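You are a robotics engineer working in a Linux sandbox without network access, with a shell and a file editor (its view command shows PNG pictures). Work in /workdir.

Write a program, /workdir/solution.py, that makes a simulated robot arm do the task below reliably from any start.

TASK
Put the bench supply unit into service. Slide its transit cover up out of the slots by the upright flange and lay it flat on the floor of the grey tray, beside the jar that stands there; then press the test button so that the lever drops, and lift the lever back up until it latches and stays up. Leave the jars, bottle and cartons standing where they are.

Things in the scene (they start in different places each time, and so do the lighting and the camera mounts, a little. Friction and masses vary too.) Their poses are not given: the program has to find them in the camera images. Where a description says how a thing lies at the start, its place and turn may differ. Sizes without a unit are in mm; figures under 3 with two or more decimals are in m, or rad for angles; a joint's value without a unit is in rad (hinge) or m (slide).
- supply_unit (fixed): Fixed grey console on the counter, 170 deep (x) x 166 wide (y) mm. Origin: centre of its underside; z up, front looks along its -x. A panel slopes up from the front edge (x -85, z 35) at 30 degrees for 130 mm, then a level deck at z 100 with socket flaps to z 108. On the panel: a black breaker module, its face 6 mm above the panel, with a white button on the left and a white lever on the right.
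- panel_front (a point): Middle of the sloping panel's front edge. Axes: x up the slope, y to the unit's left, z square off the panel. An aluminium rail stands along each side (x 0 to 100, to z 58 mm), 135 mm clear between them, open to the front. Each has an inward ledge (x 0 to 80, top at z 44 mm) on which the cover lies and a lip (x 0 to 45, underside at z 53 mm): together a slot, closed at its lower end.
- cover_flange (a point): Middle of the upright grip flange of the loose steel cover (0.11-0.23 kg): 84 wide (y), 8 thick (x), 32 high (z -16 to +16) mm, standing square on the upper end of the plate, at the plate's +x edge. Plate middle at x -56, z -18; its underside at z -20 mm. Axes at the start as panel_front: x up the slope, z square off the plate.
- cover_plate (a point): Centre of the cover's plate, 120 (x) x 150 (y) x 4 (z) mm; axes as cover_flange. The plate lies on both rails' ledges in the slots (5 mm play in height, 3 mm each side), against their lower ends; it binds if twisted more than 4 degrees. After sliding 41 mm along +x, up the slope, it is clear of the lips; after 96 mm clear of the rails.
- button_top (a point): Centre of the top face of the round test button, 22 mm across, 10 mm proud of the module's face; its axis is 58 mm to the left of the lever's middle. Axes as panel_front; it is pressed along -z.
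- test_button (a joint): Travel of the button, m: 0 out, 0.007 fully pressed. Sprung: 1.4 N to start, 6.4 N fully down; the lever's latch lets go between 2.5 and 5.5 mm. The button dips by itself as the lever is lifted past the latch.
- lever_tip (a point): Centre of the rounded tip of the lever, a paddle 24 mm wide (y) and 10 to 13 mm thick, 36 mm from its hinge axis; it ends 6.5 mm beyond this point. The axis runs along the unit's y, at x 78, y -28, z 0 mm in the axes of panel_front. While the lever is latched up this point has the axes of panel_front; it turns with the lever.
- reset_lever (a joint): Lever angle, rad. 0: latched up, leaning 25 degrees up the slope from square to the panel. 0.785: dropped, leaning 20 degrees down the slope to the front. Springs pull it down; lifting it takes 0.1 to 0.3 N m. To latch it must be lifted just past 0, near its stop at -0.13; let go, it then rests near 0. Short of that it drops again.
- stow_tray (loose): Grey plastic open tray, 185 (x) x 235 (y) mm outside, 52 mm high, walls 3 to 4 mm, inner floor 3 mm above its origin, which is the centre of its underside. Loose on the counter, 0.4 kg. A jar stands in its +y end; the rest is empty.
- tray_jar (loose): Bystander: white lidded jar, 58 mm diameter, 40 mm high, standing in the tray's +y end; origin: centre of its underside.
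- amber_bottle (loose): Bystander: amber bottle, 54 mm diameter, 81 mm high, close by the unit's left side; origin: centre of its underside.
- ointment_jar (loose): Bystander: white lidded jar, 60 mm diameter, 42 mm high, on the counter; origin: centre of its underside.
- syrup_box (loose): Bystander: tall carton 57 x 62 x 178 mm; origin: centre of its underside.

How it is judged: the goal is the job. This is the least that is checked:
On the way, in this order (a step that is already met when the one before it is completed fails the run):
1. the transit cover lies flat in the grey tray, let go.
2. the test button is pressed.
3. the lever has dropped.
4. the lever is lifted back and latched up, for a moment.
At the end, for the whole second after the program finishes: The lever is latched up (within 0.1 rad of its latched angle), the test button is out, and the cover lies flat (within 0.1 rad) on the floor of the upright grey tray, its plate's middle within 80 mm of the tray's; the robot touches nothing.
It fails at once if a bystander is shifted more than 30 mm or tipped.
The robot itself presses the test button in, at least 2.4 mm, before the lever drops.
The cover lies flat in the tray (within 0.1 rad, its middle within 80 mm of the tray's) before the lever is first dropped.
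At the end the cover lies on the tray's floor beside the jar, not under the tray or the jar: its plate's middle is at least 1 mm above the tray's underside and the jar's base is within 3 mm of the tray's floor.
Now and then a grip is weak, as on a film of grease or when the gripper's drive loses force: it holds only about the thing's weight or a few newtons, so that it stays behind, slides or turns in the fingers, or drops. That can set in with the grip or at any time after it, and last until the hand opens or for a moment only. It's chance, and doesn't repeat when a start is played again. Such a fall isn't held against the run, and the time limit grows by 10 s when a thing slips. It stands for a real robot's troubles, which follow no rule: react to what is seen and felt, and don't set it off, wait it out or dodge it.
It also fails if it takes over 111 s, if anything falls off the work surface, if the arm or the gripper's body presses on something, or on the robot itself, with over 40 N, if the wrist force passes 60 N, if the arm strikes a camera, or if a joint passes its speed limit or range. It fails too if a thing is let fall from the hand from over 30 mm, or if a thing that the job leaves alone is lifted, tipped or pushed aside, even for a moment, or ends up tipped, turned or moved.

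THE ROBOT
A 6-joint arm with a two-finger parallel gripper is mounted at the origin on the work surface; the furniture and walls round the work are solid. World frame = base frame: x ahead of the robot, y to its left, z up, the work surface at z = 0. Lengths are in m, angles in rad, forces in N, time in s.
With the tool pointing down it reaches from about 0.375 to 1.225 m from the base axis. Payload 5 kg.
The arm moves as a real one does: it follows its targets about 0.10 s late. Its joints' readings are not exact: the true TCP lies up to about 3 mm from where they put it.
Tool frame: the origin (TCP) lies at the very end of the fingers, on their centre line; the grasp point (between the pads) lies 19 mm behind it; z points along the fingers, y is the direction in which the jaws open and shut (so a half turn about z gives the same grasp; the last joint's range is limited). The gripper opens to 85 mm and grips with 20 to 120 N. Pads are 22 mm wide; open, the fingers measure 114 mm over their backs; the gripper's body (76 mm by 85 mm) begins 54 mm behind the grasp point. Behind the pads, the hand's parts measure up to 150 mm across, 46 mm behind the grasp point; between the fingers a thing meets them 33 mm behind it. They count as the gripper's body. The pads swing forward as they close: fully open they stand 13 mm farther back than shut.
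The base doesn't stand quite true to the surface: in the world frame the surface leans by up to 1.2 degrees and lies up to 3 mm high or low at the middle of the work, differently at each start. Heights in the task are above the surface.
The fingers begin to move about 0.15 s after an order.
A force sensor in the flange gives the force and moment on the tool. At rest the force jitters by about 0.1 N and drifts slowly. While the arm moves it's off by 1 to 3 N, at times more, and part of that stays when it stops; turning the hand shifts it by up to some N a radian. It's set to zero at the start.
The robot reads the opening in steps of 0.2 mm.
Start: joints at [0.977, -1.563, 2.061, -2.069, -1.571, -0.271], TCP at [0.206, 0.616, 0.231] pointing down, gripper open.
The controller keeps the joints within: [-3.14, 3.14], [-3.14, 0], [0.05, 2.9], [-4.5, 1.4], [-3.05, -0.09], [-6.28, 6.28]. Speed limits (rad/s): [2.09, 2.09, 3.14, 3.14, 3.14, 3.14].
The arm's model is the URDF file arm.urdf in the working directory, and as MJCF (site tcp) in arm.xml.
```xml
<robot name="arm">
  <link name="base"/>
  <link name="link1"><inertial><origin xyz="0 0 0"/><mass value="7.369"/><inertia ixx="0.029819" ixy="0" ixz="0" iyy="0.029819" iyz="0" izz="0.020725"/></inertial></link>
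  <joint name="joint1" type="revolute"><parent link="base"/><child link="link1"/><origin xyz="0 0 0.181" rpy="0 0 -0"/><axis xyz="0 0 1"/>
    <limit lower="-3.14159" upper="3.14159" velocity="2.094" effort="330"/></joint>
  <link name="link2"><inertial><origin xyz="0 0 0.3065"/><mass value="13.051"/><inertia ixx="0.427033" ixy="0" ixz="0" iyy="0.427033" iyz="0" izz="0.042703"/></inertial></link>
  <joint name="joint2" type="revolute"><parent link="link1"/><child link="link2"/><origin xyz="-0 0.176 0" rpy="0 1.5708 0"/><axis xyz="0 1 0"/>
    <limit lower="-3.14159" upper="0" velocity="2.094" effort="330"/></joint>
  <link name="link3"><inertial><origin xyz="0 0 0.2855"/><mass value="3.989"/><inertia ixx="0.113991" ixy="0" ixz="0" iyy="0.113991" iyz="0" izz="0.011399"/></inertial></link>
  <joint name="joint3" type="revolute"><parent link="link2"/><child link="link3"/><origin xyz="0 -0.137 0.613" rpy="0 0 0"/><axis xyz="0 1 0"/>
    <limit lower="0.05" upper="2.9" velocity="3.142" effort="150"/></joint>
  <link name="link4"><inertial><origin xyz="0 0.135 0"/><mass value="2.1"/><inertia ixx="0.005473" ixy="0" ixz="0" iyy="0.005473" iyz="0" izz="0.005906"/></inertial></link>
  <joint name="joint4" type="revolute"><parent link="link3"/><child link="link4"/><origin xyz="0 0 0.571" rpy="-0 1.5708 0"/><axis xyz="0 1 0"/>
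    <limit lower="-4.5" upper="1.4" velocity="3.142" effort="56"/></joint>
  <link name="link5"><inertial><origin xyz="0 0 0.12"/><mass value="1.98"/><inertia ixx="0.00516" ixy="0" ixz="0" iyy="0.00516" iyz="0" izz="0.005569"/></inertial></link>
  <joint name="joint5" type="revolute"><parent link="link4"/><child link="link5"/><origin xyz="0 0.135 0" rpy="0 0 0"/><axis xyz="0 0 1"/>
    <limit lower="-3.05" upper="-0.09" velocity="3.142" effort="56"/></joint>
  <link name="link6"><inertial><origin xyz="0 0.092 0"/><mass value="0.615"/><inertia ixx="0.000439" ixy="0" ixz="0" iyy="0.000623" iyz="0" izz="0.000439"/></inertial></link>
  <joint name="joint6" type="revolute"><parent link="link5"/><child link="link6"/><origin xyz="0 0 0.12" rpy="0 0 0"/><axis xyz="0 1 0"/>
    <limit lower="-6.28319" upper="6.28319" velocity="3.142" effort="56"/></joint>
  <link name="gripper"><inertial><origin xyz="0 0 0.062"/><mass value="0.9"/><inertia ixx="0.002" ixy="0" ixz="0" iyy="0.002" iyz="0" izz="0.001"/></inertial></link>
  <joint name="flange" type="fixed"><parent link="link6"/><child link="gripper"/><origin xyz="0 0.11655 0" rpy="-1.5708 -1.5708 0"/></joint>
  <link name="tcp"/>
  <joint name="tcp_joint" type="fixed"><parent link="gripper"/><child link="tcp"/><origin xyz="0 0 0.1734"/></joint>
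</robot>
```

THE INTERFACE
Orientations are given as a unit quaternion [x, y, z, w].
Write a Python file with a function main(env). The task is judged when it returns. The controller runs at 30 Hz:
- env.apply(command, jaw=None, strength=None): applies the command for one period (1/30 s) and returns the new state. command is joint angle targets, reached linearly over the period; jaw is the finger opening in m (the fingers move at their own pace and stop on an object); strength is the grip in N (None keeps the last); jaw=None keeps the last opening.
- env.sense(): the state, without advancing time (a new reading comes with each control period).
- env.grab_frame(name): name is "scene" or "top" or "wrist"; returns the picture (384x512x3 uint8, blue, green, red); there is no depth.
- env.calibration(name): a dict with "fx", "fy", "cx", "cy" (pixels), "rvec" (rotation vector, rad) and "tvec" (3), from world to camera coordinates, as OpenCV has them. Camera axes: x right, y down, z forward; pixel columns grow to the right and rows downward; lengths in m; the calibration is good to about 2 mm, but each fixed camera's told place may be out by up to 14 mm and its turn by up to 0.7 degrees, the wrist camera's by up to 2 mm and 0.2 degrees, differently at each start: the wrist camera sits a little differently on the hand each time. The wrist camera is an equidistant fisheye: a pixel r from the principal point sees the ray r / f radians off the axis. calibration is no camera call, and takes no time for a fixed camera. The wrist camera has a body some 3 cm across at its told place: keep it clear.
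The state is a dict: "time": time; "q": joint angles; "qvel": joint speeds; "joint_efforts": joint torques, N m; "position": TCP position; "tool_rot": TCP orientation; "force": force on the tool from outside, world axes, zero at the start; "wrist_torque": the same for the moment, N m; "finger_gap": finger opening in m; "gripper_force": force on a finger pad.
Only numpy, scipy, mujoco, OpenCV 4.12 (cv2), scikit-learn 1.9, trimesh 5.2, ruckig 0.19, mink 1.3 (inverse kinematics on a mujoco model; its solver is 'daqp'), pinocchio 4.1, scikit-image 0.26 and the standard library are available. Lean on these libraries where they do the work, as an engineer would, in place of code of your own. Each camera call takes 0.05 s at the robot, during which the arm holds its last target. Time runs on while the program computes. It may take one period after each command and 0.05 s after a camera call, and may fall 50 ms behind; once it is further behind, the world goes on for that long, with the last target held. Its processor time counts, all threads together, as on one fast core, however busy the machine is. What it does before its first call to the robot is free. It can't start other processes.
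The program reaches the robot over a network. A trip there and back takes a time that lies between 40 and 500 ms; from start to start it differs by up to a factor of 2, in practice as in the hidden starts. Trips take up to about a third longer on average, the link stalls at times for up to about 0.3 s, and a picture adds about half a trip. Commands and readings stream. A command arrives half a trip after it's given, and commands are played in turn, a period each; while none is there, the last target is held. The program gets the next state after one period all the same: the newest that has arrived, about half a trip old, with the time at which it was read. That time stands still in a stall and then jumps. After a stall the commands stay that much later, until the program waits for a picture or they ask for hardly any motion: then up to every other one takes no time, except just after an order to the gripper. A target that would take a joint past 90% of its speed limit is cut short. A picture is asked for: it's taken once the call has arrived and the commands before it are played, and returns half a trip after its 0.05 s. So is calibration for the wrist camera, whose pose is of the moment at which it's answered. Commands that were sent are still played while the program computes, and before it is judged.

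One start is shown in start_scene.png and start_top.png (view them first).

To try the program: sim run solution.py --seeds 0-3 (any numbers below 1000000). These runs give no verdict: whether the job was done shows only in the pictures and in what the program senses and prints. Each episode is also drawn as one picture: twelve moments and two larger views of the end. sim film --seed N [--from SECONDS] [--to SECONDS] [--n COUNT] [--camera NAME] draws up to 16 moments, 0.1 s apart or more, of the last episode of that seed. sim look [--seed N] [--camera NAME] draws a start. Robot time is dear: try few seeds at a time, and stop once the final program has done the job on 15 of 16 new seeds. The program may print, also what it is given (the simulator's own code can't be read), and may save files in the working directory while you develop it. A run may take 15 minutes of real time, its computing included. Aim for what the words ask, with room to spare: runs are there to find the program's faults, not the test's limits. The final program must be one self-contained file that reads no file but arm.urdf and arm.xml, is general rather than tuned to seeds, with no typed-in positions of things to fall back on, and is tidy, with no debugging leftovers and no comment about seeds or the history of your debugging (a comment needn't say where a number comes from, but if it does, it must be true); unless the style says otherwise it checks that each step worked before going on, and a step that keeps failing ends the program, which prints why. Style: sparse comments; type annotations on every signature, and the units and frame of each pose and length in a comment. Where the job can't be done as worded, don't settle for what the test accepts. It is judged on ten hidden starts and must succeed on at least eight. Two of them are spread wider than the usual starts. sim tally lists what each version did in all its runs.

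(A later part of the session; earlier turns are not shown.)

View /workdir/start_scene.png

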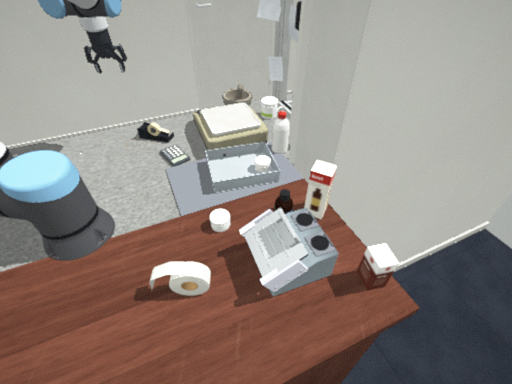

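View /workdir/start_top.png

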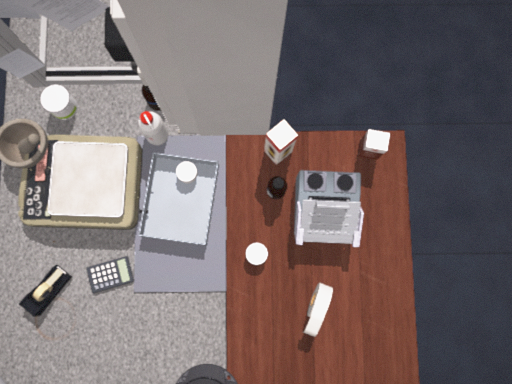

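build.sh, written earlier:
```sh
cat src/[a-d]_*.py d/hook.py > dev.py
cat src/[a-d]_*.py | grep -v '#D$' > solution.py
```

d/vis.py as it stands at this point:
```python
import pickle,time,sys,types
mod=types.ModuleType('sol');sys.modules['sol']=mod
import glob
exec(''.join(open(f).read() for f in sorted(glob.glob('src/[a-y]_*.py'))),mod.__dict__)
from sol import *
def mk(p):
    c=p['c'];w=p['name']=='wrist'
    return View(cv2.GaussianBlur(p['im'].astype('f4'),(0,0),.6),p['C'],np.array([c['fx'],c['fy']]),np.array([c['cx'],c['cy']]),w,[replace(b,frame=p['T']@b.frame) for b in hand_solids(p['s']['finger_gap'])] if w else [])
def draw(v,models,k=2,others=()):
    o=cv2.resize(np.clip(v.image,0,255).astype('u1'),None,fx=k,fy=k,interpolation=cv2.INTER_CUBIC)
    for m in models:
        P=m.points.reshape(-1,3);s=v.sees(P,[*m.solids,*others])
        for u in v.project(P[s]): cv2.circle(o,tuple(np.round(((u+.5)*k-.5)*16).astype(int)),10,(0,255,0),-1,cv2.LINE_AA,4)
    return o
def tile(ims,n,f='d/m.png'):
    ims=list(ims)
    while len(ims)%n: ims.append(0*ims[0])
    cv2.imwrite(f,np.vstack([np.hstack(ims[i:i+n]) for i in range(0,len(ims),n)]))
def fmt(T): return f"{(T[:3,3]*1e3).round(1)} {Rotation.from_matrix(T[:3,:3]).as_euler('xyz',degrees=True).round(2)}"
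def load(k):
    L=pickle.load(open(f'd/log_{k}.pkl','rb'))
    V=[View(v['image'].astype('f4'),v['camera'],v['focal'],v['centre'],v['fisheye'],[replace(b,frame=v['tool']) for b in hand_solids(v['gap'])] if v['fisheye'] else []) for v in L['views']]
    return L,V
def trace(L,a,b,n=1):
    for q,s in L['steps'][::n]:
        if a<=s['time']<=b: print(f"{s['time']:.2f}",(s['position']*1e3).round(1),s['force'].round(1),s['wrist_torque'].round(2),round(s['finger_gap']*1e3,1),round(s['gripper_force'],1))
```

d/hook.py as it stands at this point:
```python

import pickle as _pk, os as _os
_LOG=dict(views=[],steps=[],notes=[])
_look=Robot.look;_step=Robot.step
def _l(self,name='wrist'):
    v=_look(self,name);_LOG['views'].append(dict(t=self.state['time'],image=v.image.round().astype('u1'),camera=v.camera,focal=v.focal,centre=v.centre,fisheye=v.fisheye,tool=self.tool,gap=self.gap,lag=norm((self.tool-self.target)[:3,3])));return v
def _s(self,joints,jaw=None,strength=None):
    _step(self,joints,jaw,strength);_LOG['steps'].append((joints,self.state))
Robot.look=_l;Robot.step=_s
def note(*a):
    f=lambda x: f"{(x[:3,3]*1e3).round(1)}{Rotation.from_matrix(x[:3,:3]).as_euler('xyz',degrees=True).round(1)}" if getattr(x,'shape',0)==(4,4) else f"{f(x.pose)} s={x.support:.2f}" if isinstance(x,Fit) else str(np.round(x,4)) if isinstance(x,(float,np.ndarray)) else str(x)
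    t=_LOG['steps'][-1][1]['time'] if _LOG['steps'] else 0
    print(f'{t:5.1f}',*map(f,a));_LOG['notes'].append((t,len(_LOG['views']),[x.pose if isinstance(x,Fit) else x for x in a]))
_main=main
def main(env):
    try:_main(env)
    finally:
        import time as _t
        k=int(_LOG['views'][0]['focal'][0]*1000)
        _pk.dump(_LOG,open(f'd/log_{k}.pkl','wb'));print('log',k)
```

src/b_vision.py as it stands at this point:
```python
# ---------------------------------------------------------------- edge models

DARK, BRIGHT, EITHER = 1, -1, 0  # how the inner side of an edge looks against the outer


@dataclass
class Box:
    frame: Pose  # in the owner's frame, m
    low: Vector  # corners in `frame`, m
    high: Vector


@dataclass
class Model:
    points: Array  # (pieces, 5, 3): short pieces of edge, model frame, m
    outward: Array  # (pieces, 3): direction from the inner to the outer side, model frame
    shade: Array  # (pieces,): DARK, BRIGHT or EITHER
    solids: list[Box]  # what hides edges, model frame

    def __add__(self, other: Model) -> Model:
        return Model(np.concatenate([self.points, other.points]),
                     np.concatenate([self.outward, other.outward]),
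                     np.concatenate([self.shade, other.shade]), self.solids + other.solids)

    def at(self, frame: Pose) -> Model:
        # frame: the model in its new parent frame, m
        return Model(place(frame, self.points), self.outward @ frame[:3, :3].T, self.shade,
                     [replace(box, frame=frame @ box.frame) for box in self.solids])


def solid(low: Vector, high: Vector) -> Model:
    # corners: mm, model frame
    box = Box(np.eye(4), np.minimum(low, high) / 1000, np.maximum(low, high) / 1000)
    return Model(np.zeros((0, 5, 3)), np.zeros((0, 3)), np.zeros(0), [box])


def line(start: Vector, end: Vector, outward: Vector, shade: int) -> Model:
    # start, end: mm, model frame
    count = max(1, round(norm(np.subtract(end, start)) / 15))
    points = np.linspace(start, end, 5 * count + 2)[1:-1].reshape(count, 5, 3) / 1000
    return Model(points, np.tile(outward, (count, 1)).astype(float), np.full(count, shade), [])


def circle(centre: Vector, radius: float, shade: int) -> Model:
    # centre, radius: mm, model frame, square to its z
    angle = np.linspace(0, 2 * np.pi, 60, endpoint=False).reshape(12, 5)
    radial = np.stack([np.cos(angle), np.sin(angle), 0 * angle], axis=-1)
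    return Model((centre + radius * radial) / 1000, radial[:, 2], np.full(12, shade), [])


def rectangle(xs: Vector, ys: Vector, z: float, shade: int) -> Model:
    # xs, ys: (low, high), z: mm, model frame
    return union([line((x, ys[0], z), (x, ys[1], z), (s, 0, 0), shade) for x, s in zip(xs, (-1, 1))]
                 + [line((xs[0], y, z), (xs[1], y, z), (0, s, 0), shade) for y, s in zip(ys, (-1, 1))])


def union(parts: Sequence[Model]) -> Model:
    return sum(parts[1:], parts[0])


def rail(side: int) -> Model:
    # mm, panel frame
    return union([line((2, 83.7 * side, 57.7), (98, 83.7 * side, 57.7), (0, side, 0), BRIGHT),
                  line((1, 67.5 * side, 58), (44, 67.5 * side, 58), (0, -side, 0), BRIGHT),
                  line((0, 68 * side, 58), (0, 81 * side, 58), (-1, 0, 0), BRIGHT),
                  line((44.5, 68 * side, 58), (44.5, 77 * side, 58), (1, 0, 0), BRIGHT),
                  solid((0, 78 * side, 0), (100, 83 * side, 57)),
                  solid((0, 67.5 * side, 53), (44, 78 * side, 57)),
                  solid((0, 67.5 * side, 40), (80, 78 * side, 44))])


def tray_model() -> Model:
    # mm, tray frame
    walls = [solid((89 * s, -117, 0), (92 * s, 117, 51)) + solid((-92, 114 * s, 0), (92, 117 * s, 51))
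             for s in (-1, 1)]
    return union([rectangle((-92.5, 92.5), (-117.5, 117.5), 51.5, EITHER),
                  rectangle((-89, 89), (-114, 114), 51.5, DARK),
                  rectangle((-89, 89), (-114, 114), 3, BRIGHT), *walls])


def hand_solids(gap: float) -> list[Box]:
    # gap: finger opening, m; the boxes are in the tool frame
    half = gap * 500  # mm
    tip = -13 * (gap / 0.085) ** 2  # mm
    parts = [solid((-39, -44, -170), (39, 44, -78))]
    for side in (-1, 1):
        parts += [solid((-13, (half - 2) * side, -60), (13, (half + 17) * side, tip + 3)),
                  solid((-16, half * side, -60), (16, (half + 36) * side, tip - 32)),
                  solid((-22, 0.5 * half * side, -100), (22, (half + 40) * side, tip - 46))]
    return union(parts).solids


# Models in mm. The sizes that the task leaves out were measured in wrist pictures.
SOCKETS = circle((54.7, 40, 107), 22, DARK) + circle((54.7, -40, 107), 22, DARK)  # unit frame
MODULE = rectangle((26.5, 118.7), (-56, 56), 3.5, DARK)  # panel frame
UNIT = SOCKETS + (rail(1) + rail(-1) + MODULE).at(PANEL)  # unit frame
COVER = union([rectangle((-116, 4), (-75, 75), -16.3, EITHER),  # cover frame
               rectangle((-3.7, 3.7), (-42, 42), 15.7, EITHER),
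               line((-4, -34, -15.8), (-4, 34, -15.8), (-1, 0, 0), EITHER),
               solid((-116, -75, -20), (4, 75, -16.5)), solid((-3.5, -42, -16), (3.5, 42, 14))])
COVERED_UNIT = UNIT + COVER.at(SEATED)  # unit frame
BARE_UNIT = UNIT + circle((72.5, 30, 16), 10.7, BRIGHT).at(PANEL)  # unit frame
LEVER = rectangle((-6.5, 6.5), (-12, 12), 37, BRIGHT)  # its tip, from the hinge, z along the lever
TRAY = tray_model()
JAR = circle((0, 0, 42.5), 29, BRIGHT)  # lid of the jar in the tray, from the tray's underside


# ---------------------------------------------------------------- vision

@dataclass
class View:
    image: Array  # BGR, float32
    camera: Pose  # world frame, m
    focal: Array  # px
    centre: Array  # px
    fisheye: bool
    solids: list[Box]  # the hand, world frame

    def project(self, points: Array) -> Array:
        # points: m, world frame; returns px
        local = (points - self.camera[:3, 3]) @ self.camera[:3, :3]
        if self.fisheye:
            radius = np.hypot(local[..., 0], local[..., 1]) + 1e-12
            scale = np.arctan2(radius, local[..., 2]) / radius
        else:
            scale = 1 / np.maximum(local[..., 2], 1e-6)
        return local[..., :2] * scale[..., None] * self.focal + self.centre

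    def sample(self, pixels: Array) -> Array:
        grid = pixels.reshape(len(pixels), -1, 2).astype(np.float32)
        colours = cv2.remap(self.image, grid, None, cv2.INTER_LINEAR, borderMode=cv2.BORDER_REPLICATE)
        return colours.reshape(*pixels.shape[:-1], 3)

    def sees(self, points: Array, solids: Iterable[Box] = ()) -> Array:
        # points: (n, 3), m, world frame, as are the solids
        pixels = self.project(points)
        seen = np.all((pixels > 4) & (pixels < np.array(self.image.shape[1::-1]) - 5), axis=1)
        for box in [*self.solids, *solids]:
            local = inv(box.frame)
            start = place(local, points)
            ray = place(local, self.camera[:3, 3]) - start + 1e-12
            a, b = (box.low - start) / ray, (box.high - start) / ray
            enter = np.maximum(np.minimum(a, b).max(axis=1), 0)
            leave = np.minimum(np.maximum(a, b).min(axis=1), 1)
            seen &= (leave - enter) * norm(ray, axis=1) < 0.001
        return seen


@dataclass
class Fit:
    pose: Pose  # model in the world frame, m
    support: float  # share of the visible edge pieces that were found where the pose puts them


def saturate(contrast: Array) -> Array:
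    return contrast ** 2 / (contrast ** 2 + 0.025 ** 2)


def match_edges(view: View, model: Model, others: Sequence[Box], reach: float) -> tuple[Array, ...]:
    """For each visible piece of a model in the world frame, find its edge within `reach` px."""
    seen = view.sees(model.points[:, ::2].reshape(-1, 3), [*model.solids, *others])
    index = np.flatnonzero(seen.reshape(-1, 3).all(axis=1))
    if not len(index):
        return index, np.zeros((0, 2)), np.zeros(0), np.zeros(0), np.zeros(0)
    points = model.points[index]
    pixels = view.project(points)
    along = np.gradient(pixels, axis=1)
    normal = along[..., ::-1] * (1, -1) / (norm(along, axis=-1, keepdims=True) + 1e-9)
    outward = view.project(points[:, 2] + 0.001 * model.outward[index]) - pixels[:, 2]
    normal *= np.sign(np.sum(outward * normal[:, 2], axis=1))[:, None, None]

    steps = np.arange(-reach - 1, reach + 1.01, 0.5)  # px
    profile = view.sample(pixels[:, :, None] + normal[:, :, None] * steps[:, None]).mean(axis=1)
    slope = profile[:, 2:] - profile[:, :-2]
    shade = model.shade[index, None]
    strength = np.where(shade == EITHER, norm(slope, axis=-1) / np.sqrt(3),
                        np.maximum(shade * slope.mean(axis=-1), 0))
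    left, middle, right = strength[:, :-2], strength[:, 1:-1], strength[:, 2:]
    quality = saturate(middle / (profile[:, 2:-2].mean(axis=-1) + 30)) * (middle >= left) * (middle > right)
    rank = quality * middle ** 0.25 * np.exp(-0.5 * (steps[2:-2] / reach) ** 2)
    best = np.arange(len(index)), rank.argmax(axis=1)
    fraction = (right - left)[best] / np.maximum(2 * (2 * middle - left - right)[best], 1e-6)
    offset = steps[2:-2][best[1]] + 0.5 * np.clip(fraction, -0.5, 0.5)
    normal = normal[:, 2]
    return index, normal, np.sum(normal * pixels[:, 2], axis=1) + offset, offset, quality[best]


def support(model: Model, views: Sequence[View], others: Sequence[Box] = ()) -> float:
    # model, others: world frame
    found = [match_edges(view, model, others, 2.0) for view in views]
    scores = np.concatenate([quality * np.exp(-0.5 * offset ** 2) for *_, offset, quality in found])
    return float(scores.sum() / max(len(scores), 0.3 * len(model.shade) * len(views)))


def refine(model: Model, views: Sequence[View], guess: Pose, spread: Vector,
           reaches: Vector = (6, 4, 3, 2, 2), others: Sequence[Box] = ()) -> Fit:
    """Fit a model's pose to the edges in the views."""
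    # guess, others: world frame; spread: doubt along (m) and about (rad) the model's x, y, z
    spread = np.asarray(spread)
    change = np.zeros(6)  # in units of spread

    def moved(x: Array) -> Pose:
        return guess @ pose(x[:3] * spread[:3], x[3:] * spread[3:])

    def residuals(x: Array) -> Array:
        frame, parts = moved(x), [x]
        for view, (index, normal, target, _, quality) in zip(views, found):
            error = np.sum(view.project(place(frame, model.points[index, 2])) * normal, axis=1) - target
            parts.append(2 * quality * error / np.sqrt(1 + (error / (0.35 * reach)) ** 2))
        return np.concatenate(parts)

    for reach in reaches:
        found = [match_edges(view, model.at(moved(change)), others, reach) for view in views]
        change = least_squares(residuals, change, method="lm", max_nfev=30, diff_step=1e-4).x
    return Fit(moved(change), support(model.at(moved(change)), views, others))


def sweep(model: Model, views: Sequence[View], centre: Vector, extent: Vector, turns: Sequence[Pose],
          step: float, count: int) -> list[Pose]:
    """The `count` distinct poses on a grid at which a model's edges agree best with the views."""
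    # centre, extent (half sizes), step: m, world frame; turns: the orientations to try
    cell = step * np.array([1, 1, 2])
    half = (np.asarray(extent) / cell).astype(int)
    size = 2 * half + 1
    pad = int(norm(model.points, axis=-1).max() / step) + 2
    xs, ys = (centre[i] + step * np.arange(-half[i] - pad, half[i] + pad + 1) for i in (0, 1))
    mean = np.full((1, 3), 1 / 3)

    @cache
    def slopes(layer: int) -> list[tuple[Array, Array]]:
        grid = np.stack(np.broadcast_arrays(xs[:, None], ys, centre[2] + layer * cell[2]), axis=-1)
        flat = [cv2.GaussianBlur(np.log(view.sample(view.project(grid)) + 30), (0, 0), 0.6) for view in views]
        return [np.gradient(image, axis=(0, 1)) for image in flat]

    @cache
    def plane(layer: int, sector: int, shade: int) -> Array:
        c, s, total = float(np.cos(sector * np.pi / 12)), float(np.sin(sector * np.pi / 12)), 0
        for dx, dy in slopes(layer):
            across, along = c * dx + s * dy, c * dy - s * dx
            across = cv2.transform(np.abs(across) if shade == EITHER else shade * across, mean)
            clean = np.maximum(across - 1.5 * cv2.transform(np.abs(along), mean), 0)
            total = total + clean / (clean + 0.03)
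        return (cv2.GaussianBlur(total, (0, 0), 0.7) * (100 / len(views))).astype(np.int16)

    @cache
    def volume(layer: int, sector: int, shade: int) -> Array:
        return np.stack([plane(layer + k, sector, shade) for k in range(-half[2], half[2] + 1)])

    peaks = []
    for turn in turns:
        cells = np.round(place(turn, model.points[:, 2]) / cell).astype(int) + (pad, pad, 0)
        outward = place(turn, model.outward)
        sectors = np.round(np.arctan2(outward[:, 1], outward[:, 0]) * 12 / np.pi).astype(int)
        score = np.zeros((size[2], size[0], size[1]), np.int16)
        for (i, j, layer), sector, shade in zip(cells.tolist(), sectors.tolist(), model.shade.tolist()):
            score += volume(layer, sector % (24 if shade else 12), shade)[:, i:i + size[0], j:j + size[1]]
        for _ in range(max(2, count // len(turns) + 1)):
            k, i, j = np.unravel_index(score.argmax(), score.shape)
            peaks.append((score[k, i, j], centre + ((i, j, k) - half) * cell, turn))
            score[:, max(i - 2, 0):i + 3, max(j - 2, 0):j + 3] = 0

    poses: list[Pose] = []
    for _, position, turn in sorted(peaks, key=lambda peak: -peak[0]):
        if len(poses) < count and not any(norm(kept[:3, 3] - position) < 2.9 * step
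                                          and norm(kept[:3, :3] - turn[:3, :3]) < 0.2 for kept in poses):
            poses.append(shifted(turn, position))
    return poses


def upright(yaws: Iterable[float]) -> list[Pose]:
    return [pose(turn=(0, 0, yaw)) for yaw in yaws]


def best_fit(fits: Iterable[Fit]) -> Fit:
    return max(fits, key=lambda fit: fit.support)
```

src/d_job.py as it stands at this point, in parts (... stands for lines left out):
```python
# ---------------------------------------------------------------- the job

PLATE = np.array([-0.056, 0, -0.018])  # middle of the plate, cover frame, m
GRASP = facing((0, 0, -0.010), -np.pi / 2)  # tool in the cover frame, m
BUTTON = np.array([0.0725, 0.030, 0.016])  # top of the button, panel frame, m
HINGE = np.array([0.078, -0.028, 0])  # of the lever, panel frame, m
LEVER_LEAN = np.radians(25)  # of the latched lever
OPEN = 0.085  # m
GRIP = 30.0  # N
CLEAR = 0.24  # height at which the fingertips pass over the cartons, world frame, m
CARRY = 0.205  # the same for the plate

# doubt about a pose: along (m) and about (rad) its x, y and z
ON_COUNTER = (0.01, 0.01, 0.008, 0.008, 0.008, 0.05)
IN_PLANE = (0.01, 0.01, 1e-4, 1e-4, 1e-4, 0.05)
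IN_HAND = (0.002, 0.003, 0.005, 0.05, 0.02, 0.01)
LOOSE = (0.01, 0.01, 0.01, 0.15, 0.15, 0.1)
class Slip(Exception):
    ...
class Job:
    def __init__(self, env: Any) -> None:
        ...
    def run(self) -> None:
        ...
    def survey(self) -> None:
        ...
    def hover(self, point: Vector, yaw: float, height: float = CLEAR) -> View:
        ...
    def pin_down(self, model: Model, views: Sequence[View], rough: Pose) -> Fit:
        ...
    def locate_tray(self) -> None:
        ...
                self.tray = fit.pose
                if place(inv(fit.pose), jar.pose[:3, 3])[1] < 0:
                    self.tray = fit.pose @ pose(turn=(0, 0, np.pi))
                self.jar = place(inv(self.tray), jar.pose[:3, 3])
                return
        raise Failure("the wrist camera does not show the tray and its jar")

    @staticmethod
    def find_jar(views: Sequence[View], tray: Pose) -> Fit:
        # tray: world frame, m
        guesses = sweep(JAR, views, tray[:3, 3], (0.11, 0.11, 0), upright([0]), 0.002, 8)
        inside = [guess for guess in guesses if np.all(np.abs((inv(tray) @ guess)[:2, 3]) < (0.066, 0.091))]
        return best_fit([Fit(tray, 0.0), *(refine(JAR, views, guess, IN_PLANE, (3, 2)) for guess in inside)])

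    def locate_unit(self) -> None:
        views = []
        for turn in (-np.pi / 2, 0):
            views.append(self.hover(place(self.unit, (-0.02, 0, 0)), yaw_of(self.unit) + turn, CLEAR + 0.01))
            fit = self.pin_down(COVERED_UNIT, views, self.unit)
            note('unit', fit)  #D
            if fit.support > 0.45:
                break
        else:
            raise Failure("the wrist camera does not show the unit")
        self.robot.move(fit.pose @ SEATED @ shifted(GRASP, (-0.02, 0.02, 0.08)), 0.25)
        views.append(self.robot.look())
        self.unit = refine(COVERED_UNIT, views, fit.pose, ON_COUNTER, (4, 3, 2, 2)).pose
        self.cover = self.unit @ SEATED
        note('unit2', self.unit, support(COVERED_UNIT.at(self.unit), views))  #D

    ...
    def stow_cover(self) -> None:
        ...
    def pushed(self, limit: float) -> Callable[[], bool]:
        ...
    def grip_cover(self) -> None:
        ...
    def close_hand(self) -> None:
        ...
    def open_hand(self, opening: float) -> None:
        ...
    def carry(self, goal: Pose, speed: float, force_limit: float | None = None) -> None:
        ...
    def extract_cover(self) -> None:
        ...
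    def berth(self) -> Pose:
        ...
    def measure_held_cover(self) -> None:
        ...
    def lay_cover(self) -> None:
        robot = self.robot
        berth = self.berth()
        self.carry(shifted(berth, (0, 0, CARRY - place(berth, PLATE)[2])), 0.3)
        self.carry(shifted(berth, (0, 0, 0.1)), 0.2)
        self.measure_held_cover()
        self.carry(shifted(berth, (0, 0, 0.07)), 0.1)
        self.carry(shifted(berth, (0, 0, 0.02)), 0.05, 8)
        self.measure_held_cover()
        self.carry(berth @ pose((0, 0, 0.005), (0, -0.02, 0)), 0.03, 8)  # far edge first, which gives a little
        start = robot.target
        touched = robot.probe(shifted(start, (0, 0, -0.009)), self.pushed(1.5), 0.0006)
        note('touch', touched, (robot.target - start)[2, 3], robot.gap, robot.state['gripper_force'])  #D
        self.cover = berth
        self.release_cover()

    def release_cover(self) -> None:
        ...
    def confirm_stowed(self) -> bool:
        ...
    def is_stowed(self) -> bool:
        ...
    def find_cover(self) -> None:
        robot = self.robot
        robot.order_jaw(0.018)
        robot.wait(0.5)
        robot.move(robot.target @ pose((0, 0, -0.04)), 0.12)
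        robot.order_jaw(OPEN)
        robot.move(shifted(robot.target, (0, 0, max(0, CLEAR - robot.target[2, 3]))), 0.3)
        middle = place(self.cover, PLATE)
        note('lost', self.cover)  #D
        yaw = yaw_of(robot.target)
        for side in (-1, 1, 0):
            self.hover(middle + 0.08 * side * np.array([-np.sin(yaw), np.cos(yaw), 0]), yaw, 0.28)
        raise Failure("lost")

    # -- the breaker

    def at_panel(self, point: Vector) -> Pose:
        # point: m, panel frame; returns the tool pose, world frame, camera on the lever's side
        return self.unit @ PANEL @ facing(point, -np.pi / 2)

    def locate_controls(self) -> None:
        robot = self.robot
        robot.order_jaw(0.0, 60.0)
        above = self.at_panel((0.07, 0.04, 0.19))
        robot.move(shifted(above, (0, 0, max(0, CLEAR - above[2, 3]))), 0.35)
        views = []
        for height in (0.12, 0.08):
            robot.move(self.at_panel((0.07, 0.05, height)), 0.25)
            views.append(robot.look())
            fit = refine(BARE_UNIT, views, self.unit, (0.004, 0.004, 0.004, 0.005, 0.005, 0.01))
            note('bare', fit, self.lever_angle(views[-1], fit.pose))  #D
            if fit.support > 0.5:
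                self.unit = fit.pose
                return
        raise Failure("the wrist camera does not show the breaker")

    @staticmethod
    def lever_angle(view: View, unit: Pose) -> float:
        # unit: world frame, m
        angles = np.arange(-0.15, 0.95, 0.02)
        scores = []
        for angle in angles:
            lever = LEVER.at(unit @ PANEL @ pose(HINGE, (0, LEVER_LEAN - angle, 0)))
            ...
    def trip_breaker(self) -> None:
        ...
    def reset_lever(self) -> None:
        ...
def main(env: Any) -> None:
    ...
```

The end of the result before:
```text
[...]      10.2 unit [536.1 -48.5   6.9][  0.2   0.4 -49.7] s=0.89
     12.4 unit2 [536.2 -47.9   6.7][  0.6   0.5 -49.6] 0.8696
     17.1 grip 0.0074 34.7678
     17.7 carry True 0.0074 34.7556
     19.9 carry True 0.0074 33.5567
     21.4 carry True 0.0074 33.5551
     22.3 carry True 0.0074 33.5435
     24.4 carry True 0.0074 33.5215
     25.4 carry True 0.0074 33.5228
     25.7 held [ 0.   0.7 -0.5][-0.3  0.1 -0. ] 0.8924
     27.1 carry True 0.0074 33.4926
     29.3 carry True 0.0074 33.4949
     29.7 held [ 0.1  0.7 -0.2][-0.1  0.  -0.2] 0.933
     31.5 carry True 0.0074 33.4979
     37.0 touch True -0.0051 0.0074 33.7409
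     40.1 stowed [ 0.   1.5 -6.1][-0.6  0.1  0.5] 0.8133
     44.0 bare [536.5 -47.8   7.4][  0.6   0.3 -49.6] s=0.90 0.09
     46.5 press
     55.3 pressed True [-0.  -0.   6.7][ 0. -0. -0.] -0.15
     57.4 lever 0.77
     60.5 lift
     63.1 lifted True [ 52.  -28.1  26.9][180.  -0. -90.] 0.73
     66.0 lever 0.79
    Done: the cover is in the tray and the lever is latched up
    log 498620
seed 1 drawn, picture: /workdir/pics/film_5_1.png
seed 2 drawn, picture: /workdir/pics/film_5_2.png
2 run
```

```bash
cd /workdir; sed -i "s/k=int(_LOG\['views'\]\[0\]\['focal'\]\[0\]\*1000)/k=int(abs(_LOG['views'][0]['camera'][0,3])*1e7)%100000/" d/hook.py; cat >> d/vis.py <<'E'
def ptrace(L,a,b,n=1):
    U=[x[2][1] for x in L['notes'] if x[2][0]=='bare'][-1];P=inv(U@PANEL);f0=None
    for q,s in L['steps'][::n]:
        if a<=s['time']<=b:
            if f0 is None:f0=s['force']
            print(f"{s['time']:.2f}",(place(P,s['position'])*1e3).round(1),(P[:3,:3]@(s['force']-f0)).round(1),round(s['finger_gap']*1e3,1),round(s['gripper_force'],1))
E
python -c "
exec(open('d/vis.py').read())
L,V=load(498620);tile([v.image.astype('u1') for v in V[1:]],4);ptrace(L,46.5,55,8);ptrace(L,60.4,63,2);trace(L,31.5,37.5,6)"
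```

View /workdir/d/m.png

```text
46.55 [72.5 30.  22. ] [0. 0. 0.] 0.0 0.0
46.83 [72.5 30.  22. ] [-0.4 -0.1 -0. ] 0.0 0.0
47.12 [72.5 30.  22. ] [-0.3  0.  -0.1] 0.0 0.0
47.38 [72.5 30.  21.3] [ 0.2 -0.4 -0.1] 0.0 0.0
47.67 [72.5 30.  18.8] [-0.1 -0.4  0.1] 0.0 0.0
47.89 [72.5 30.  16.7] [-0.5  0.5  0.2] 0.0 0.0
48.19 [72.5 30.  15.1] [-0.3 -1.2  4.1] 0.0 2.1
48.48 [72.5 30.  15.1] [-0.4 -1.6  4.5] 0.0 2.4
48.74 [72.5 30.  14.7] [-1.3 -2.   5.2] 0.0 2.8
49.00 [72.5 30.  14.5] [-1.1 -1.5  5.1] 0.0 2.6
49.18 [72.5 30.  14.5] [-0.8 -1.8  5.4] 0.0 2.7
49.52 [72.5 30.  14. ] [-0.5 -1.4  2.6] 0.0 1.6
49.79 [72.5 30.  14. ] [-0.7 -1.4  3. ] 0.0 1.8
49.97 [72.5 30.  13.7] [-0.5 -1.7  4. ] 0.0 2.2
50.29 [72.5 30.  13.4] [-0.8 -2.   4.8] 0.0 2.4
50.56 [72.5 30.  13.2] [-0.7 -1.8  4.1] 0.0 2.1
50.86 [72.5 30.  12.9] [-0.4 -1.4  3.5] 0.0 1.9
51.14 [72.5 30.  12.6] [-0.4 -1.2  3.1] 0.0 1.4
51.38 [72.5 30.  12.4] [-1.1 -1.2  4.3] 0.0 2.1
51.65 [72.5 30.  12.1] [-0.5 -1.1  4.3] 0.0 2.2
51.89 [72.5 30.  11.9] [-1.2 -1.1  4.6] 0.0 2.3
52.20 [72.5 30.  11.6] [-0.8 -0.9  5.2] 0.0 2.4
52.46 [72.5 30.  11.4] [-1.  -0.9  4.7] 0.0 2.4
52.73 [72.5 30.  11.1] [-1.  -1.3  5.1] 0.0 2.6
52.99 [72.5 30.  10.9] [-0.9 -1.5  5.3] 0.0 2.6
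53.25 [72.5 30.  10.6] [-1.2 -1.6  5.3] 0.0 2.7
53.54 [72.5 30.  10.5] [-1.7 -1.2  5.3] 0.0 2.8
53.73 [72.5 30.  10.2] [-1.3 -1.4  5.5] 0.0 2.9
54.06 [72.5 30.   9.9] [-1.4 -1.5  6.3] 0.0 3.0
54.29 [72.5 30.   9.8] [-1.3 -1.7  6.3] 0.0 3.0
54.57 [72.5 30.   9.5] [-1.3 -2.2  8.3] 0.0 4.2
54.88 [72.5 30.   9.4] [-2.4 -3.4 13.6] 0.0 6.8
60.40 [ 40.  -28.   27.1] [0. 0. 0.] 0.0 0.0
60.47 [ 40. -28.  27.] [-0.1 -0.3  0.1] 0.0 0.0
60.51 [ 40. -28.  27.] [-0.2  0.   0.1] 0.0 0.0
60.58 [ 40. -28.  27.] [-0.1 -0.1 -0.1] 0.0 0.0
60.64 [ 40. -28.  27.] [-0.2 -0.3 -0.2] 0.0 0.0
60.73 [ 40. -28.  27.] [-0.2 -0.2 -0. ] 0.0 0.0
60.80 [ 40. -28.  27.] [-0.2 -0.1  0.1] 0.0 0.0
60.89 [ 40. -28.  27.] [-0.2 -0.   0.2] 0.0 0.0
60.96 [ 40. -28.  27.] [-0.2 -0.3 -0.1] 0.0 0.0
61.01 [ 40. -28.  27.] [-0.2 -0.1 -0.1] 0.0 0.0
61.08 [ 40. -28.  27.] [-0.  -0.4 -0.1] 0.0 0.0
61.14 [ 40.1 -28.   27. ] [-0.1 -0.  -0.2] 0.0 0.0
61.14 [ 40.1 -28.   27. ] [-0.1 -0.  -0.2] 0.0 0.0
61.20 [ 40.4 -28.   27. ] [ 0.  -0.1 -0.1] 0.0 0.0
61.27 [ 41.1 -28.   27. ] [-0.1  0.6 -0.4] 0.0 0.0
61.45 [ 43.9 -28.   27. ] [ 0.  -0.2 -0.4] 0.0 0.0
61.52 [ 45.2 -28.   27. ] [-0.3 -0.3 -0.4] 0.0 0.0
61.58 [ 46.4 -28.   26.9] [-9.1  0.3  9.2] -0.0 5.7
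61.63 [ 47.3 -28.1  27. ] [-14.5   0.5  21.7] -0.0 10.6
61.69 [ 48.4 -28.1  27. ] [-11.8  -0.6  16. ] -0.0 8.3
61.76 [ 50.2 -28.1  27. ] [-10.8  -0.1  13.5] -0.0 6.7
61.83 [ 52.3 -28.1  27. ] [-7.9 -0.3  9.9] -0.0 5.1
61.90 [ 54.1 -28.1  27. ] [-6.1  0.6  7.1] -0.0 3.7
61.98 [ 56.2 -28.1  27. ] [-5.8 -0.   5.4] -0.0 3.5
62.05 [ 57.9 -28.1  27. ] [-5.7  0.4  5.4] -0.0 3.4
62.12 [ 59.5 -28.1  27. ] [-4.8 -0.1  5.2] -0.0 3.2
62.18 [ 60.1 -28.   27. ] [-4.5  0.3  4.8] -0.0 2.9
62.24 [ 60. -28.  27.] [-4.5  0.5  4.9] -0.0 2.8
62.32 [ 59.6 -28.   27. ] [-4.4  0.1  4.5] -0.0 2.6
62.38 [ 58.9 -28.   27. ] [-3.9  0.7  3. ] -0.0 2.3
62.45 [ 58.  -28.1  27. ] [-3.4  0.6  1.2] -0.0 1.9
62.48 [ 57.5 -28.1  26.9] [-3.4  0.4 -0. ] -0.0 1.7
62.55 [ 56.3 -28.1  26.9] [-3.2  0.2 -0.8] -0.0 1.3
62.62 [ 55.  -28.1  26.9] [-2.9 -0.3 -1.2] -0.0 1.2
62.71 [ 53.1 -28.1  26.9] [-2.6 -0.5 -1.5] -0.0 1.2
62.77 [ 52.  -28.1  26.9] [-3.  -0.1 -1.6] -0.0 1.2
62.81 [ 51.6 -28.1  26.9] [-3.1 -0.1 -1.6] -0.0 1.1
62.88 [ 50.5 -28.1  26.9] [-2.9  0.6 -1.6] -0.0 1.1
62.94 [ 49.3 -28.1  26.9] [-3.2  0.8 -1. ] -0.0 1.1
31.61 [ 507.5 -402.2   29.7] [-1.8 -1.  -1.5] [ 0.02  0.   -0.03] 7.4 33.5
31.77 [ 507.5 -402.2   25.5] [-1.6 -1.2 -1.6] [ 0.01  0.01 -0.03] 7.4 33.5
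32.01 [ 507.5 -402.1   22. ] [-2.2 -0.7 -1.4] [-0.    0.   -0.03] 7.4 33.5
32.20 [ 507.5 -402.2   21.8] [-2.2 -0.8 -1.4] [-0.    0.01 -0.03] 7.4 33.5
32.38 [ 507.5 -402.2   21.8] [-2.2 -0.7 -1.5] [ 0.    0.   -0.03] 7.4 33.5
32.60 [ 507.5 -402.2   21.7] [-2.1 -1.  -1.3] [-0.    0.01 -0.03] 7.4 33.5
32.77 [ 507.5 -402.2   21.3] [-2.1 -0.8 -1.3] [-0.01  0.01 -0.03] 7.4 33.5
32.93 [ 507.5 -402.2   21.1] [-2.2 -0.8 -1.3] [-0.    0.   -0.03] 7.4 33.5
33.20 [ 507.5 -402.2   20.9] [-2.1 -0.9 -1.2] [-0.    0.   -0.03] 7.4 33.5
33.36 [ 507.5 -402.2   20.6] [-2.1 -0.9 -1.3] [ 0.    0.01 -0.02] 7.4 33.5
33.59 [ 507.5 -402.2   20.4] [-2.4 -0.8 -1.6] [ 0.    0.01 -0.03] 7.4 33.5
33.78 [ 507.5 -402.2   20.2] [-2.4 -0.9 -0.9] [-0.    0.01 -0.03] 7.4 33.5
33.96 [ 507.5 -402.2   19.9] [-2.  -1.6 -1.4] [-0.    0.01 -0.02] 7.4 33.5
34.18 [ 507.5 -402.2   19.6] [-1.9 -1.2 -1.5] [-0.    0.01 -0.02] 7.4 33.5
34.38 [ 507.5 -402.2   19.4] [-1.7 -1.3 -1. ] [ 0.01  0.01 -0.02] 7.4 33.5
34.52 [ 507.5 -402.2   19.3] [-1.3 -1.3 -1.5] [ 0.01  0.01 -0.01] 7.4 33.5
34.74 [ 507.5 -402.2   19. ] [-2.1 -1.  -1.7] [ 0.    0.01 -0.02] 7.4 33.5
34.90 [ 507.5 -402.2   18.8] [-2.1 -1.4 -1.7] [ 0.01  0.01 -0.02] 7.4 33.5
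35.17 [ 507.5 -402.2   18.6] [-2.  -1.1 -1.7] [ 0.01  0.01 -0.03] 7.4 33.5
35.41 [ 507.5 -402.2   18.3] [-1.7 -1.4 -1.5] [ 0.01  0.01 -0.02] 7.4 33.5
35.58 [ 507.5 -402.2   18.1] [-1.8 -1.5 -1.6] [ 0.01  0.01 -0.01] 7.4 33.5
35.72 [ 507.5 -402.2   17.9] [-1.4 -1.6 -1.7] [-0.    0.01 -0.01] 7.4 33.5
35.91 [ 507.5 -402.2   17.8] [-1.3 -1.1 -1.6] [ 0.    0.01 -0.01] 7.4 33.5
36.17 [ 507.5 -402.2   17.4] [-1.6 -0.9 -1.7] [ 0.    0.01 -0.02] 7.4 33.5
36.40 [ 507.5 -402.2   17.2] [-1.9 -0.9 -1.6] [ 0.01  0.01 -0.02] 7.4 33.5
36.59 [ 507.5 -402.2   17. ] [-1.3 -1.1 -1. ] [ 0.   -0.   -0.02] 7.4 33.6
36.79 [ 507.5 -402.2   16.7] [-1.  -0.4 -0.1] [ 0.07  0.02 -0.03] 7.4 33.7
36.92 [ 507.5 -402.2   16.6] [-1.2 -0.5  0.3] [ 0.07  0.03 -0.04] 7.4 33.7
37.08 [ 507.6 -402.2   16.5] [-0.9 -0.1  0.5] [ 0.08  0.04 -0.05] 7.4 33.8
37.33 [ 507.6 -402.3   16.2] [-0.7  0.6  1.5] [ 0.12  0.07 -0.07] 7.4 33.9
```

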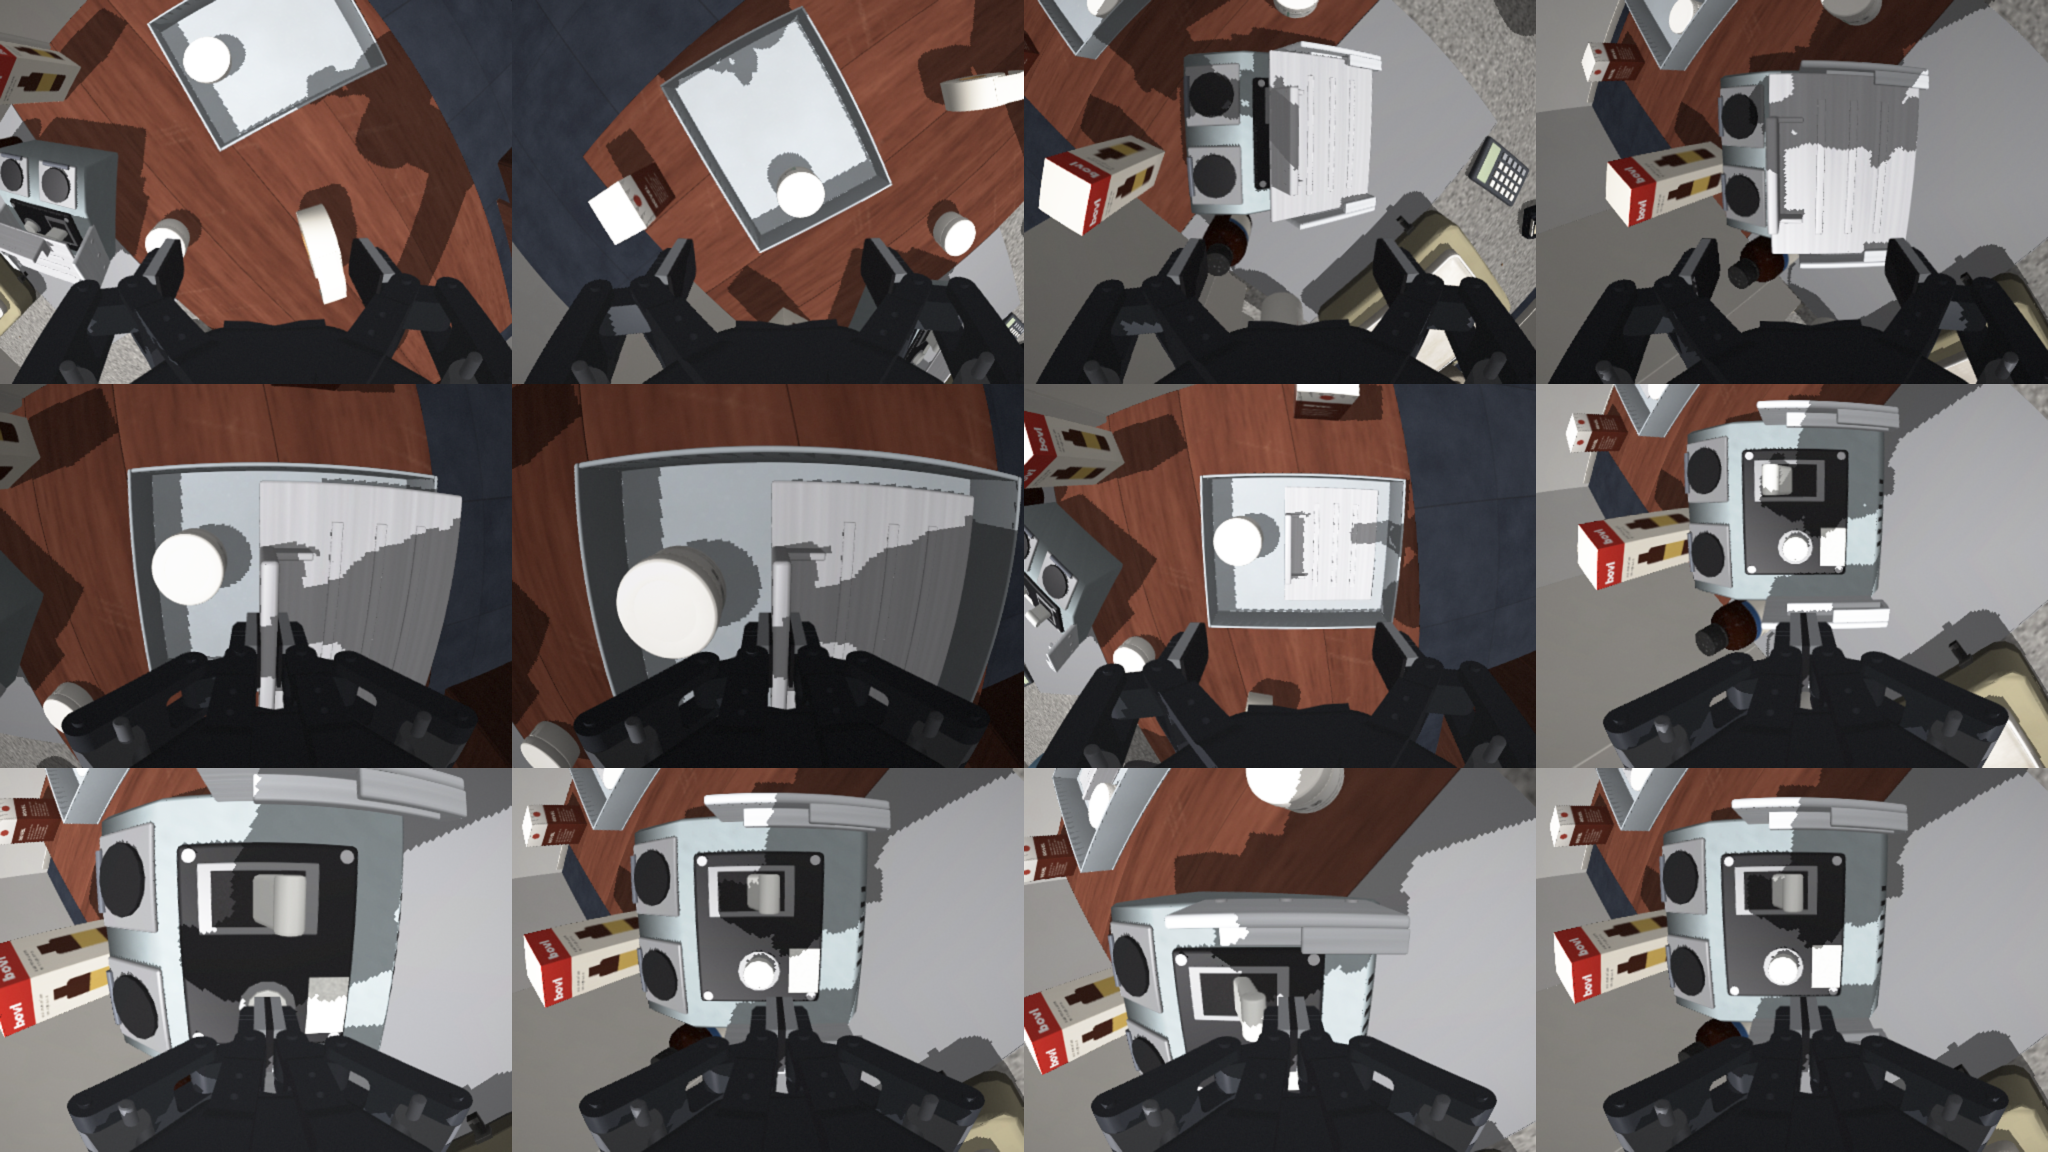

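```bash
cd /workdir; python - <<'E'
s=open('src/b_vision.py').read()
a=s.index("LEVER = ");b=s.index("TRAY = tray_model()")
s=s[:a]+s[b:]
open('src/b_vision.py','w').write(s)
s=open('src/d_job.py').read()
a=s.index("    @staticmethod\n    def lever_angle");b=s.index("def main(")
s=s[:a]+'''    def lever_angle(self) -> float:
        """Back off and read the angle at which the white lever covers the least of the black module."""
        self.robot.move(self.at_panel(VIEWPOINT), 0.15)
        view = self.robot.look()
        paddle = np.mgrid[-0.005:0.005:3j, -0.011:0.011:5j, 0.014:0.039:8j].reshape(3, -1).T  # m, from the hinge
        angles = np.arange(-0.15, 0.95, 0.02)
        levers = [place(self.unit @ PANEL @ pose(HINGE, (0, LEVER_LEAN - angle, 0)), paddle) for angle in angles]
        brightness = view.sample(view.project(np.array(levers))).mean(axis=-1)
        note('lever', angles[np.mean(1 / (brightness + 10), axis=1).argmin()])  #D
        return float(angles[np.mean(1 / (brightness + 10), axis=1).argmin()])

    def trip_breaker(self) -> None:
        robot = self.robot
        for _ in range(3):
            robot.move(self.at_panel(BUTTON + (0, 0, 0.006)), 0.15)
            bottomed = self.pushed(9)
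            note('press')  #D
            if robot.move(self.at_panel(BUTTON - (0, 0, 0.0035)), 0.01, bottomed):
                robot.probe(self.at_panel(BUTTON - (0, 0, 0.012)), bottomed, 0.0006)
            note('pressed', inv(self.at_panel(BUTTON)) @ robot.target)  #D
            robot.move(self.at_panel(BUTTON + (0, 0, 0.015)), 0.06)
            if self.lever_angle() > 0.55:
                return
        raise Failure("pressing the button does not drop the lever")

    def reset_lever(self) -> None:
        robot = self.robot
        for attempt in range(3):
            path = [self.at_panel((x, HINGE[1], z)) for x, z in LIFT_PATH]
            robot.move(path[0] @ pose((0, 0, -0.04)), 0.15)
            robot.move(path[0], 0.08)
            jammed = self.pushed(25)
            note('lift')  #D
            if all(robot.move(point, 0.02, jammed) for point in path[1:-1]):
                robot.probe(path[-1], self.pushed(7 + 4 * attempt), 0.0008)
            note('lifted', inv(self.unit @ PANEL) @ robot.target)  #D
            robot.move(path[2], 0.03)
            robot.move(path[2] @ pose((0, 0, -0.03)), 0.1)
            if abs(self.lever_angle()) < 0.25:
                return
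        raise Failure("the lever does not stay up")


'''+s[b:]
s=s.replace("OPEN = 0.085","""VIEWPOINT = (0.07, 0.05, 0.09)  # of the fingertips when looking at the breaker, panel frame, m
# Fingertips' (x, z), panel frame, m: rising with the lever's tip, so as not to rub, then on past its stop.
LIFT_PATH = ((0.039, 0.020), (0.052, 0.027), (0.060, 0.029), (0.070, 0.029), (0.086, 0.026))
OPEN = 0.085""")
a=s.index("        views = []\n        for height in (0.12");b=s.index("            if fit.support > 0.5:\n                self.unit")
s=s[:a]+'''        views = []
        for offset in ((0, 0, 0), (-0.03, -0.02, 0.03)):
            robot.move(self.at_panel(np.add(VIEWPOINT, offset)), 0.25)
            views.append(robot.look())
            fit = refine(BARE_UNIT, views, self.unit, (0.004, 0.004, 0.004, 0.005, 0.005, 0.01))
            note('bare', fit)  #D
'''+s[b:]
s=s.replace("berth @ pose((0, 0, 0.005), (0, -0.02, 0))","berth @ pose((0, 0, 0.0065), (0, -0.03, 0))").replace("self.pushed(1.5), 0.0006)","self.pushed(1.8), 0.001)")
a=s.index("        yaw = yaw_of(robot.target)\n");b=s.index("    # -- the breaker")
s=s[:a]+'''        yaw = yaw_of(robot.target)
        across = np.array([-np.sin(yaw), np.cos(yaw), 0])
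        views = [self.hover(middle + 0.06 * side * across, yaw, 0.27) for side in (-1, 1)]
        views.append(self.hover(middle, yaw + np.pi / 2, 0.27))
        centred = COVER.at(pose(-PLATE))
        tilts = [pose()] + [pose(turn=(tilt * np.cos(a), tilt * np.sin(a), 0)) for tilt, n in ((0.26, 6), (0.52, 12))
                            for a in np.linspace(0, 2 * np.pi, n, endpoint=False)]
        turns = [turn @ tilt for tilt in tilts for turn in upright(np.radians(np.arange(0, 360, 7.5)))]
        guesses = sweep(centred, views, np.array([*middle[:2], 0.07]), (0.14, 0.14, 0.072), turns, 0.004, 16)
        fit = best_fit(refine(centred, views, guess, LOOSE) for guess in guesses)
        note('found', fit)  #D
        if fit.support < 0.4:
            raise Failure("the cover fell and cannot be found")
        self.cover = fit.pose @ pose(-PLATE)

'''+s[b:]
open('src/d_job.py','w').write(s)
E
sh build.sh; sim run dev.py --seeds 3-6 | grep -v "carry True"
```

```text
seed 3: stopped at 111.01 s: out of time (111.01 s, 1.73 s of it while the program computed)
  peaks (forces smoothed over 0.04 s; joint_speed as a share of its limit): {'wrist_N': 26.81, 'joint_speed': 0.53}
  printed:
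      0.0 survey [ 512.9 -283.6    0. ][ 0.  -0.  -9.8] s=0.88 [476.8  13.4   0. ][-0.  -0.  63.9] s=0.72
      6.4 tray [475.   24.3   6. ][-0.9 -0.9 64.2] s=0.76 [406.6  64.1   6. ][ 0. -0.  0.] s=0.65 [0.006  0.0789 0.0012]
      9.0 unit [ 512.5 -273.3    4.3][-0.2 -0.7 -9.8] s=0.83
     11.1 unit2 [ 512.6 -273.1    4. ][-0.1 -0.7 -9.8] 0.7778
     15.8 grip 0.0074 34.7526
     24.4 held [ 0.5  0.8 -0.8][0.7 0.3 0.1] 0.8184
     28.3 held [-0.4  0.7 -2.5][ 0.5  0.5 -0.1] 0.8222
     34.2 touch True -0.006 0.0074 34.3745
     37.1 stowed [ 1.3  0.8 -5.2][ 0.1 -0.8  0. ] 0.6686
     41.5 bare [ 512.  -272.1    4.1][ 0.1 -0.9 -9.9] s=0.87
     43.6 press
     50.0 pressed [-0.   0.   7.5][0. 0. 0.]
     52.2 lever 0.77
     55.6 lift
     83.1 lifted [ 70. -28.  29.][-180.   -0.  -90.]
     86.1 lever 0.77
     89.5 lift
    log 31143
seed 4: ran (86.0 s, 1.8 s of it while the program computed)
  peaks (forces smoothed over 0.04 s; joint_speed as a share of its limit): {'wrist_N': 23.67, 'joint_speed': 0.53}
  printed:
      0.0 survey [ 492.2 -413.2    0. ][-0.   0.  -8.2] s=0.89 [457.7  32.7  -0. ][  0.    0.  169.4] s=0.67
      6.5 tray [469.6  27.3   8.3][ -0.   -0.7 170.5] s=0.80 [480.1 103.6   8.3][-0.   0.  -0.2] s=0.68 [ 0.0023 -0.0769 -0.    ]
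     10.0 unit [ 503.4 -420.2    9.2][-0.4  0.7 -7.6] s=0.90
     12.2 unit2 [ 503.2 -420.7    9.2][-0.7  0.8 -7.6] 0.8974
     17.1 grip 0.0074 34.8702
     25.3 held [-0.4  1.1 -5. ][-0.7  1.3  0.4] 0.9427
     29.2 held [-0.2  1.1 -4.8][-0.6  1.3  0.1] 0.9121
     35.3 touch True -0.0048 0.0074 34.8517
     38.3 stowed [ 0.6 -0.2 -4.3][-0.2 -1.1 -0.1] 0.7863
     41.8 bare [ 503.7 -420.3    9.2][-0.6  0.7 -7.7] s=0.89
     44.3 press
     48.4 pressed [-0.  0.  5.][-0. -0. -0.]
     50.7 lever 0.77
     54.2 lift
     80.3 lifted [ 79.2 -28.   27.3][-180.   -0.  -90.]
     83.7 lever -0.15
    Done: the cover is in the tray and the lever is latched up
    log 45152
seed 5: stopped at 111.01 s: out of time (111.01 s, 1.77 s of it while the program computed)
  peaks (forces smoothed over 0.04 s; joint_speed as a share of its limit): {'wrist_N': 24.11, 'joint_speed': 0.53}
  printed:
      0.0 survey [ 467.  -393.3   -0. ][  0.    0.  -31.9] s=0.90 [523.3  44.2   0. ][ 0.  -0.   3.2] s=0.67
      6.1 tray [522.9  44.9   9.3][ 0.4 -0.2  3.9] s=0.78 [555.6 127.4   9.2][-0.  0. -0.] s=0.68 [ 0.0383  0.08   -0.0006]
      9.1 unit [ 4.676e+02 -3.958e+02  4.000e-01][  0.4   0.7 -31.3] s=0.91
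     11.0 unit2 [ 4.676e+02 -3.954e+02 -2.000e-01][  0.6   0.9 -31.3] 0.9103
     15.2 grip 0.0074 34.8201
     23.2 held [-0.1  0.6  0.6][ 0.2 -0.3 -0.1] 0.8823
     26.7 held [-0.   0.6  0.5][ 0.2 -0.3 -0.3] 0.9169
     32.0 touch True -0.0058 0.0074 34.6776
     34.9 stowed [-0.8  0.3 -6.3][ 0.1 -0.7  0.3] 0.8928
     38.7 bare [ 467.8 -395.     0. ][  0.6   0.8 -31.4] s=0.88
     40.7 press
     44.9 pressed [-0.   0.   5.8][0. 0. 0.]
     46.9 lever 0.77
     50.0 lift
     77.6 lifted [ 70. -28.  29.][-180.    0.  -90.]
     80.5 lever 0.77
     83.5 lift
    log 54346
seed 6: stopped at 111.01 s: out of time (111.01 s, 1.75 s of it while the program computed)
  peaks (forces smoothed over 0.04 s; joint_speed as a share of its limit): {'wrist_N': 21.42, 'joint_speed': 0.54}
  printed:
      0.0 survey [587.4 -53.2   0. ][  0.   0. -23.] s=0.84 [ 507.3 -364.5    0. ][-0.   0.  65.3] s=0.67
      6.8 tray [ 504.1 -356.9   11.3][ 0.2  0.  65. ] s=0.83 [ 561.2 -424.7   11.3][-0.  0. -0.] s=0.75 [-0.0373 -0.0804  0.0003]
      9.7 unit [584.9 -51.3   9.2][ -0.3   0.9 -23. ] s=0.91
     12.0 unit2 [584.9 -50.6   8.1][  0.1   0.9 -22.9] 0.8616
     16.9 grip 0.0074 34.9185
     24.9 held [-0.7  0.9 -0.7][-0.9  0.4  0.1] 0.9225
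     28.9 held [-0.2  0.7  1.1][-0.4 -0.1 -0.1] 0.9152
     34.5 touch True -0.0043 0.0074 34.5465
     37.4 stowed [ 0.5 -0.1 -4.5][-0.5 -0.2 -0. ] 0.8553
     41.1 bare [584.2 -50.4   9.3][ -0.1   0.7 -22.9] s=0.88
     43.5 press
     51.4 pressed [-0.   0.   8.2][-0. -0.  0.]
     53.5 lever 0.77
     57.0 lift
     84.6 lifted [ 70. -28.  29.][-180.    0.  -90.]
     87.6 lever 0.77
     90.9 lift
    log 97890
seed 3 drawn, picture: /workdir/pics/film_9_3.png
seed 4 drawn, picture: /workdir/pics/film_9_4.png
seed 5 drawn, picture: /workdir/pics/film_9_5.png
seed 6 drawn, picture: /workdir/pics/film_9_6.png
4 run
```

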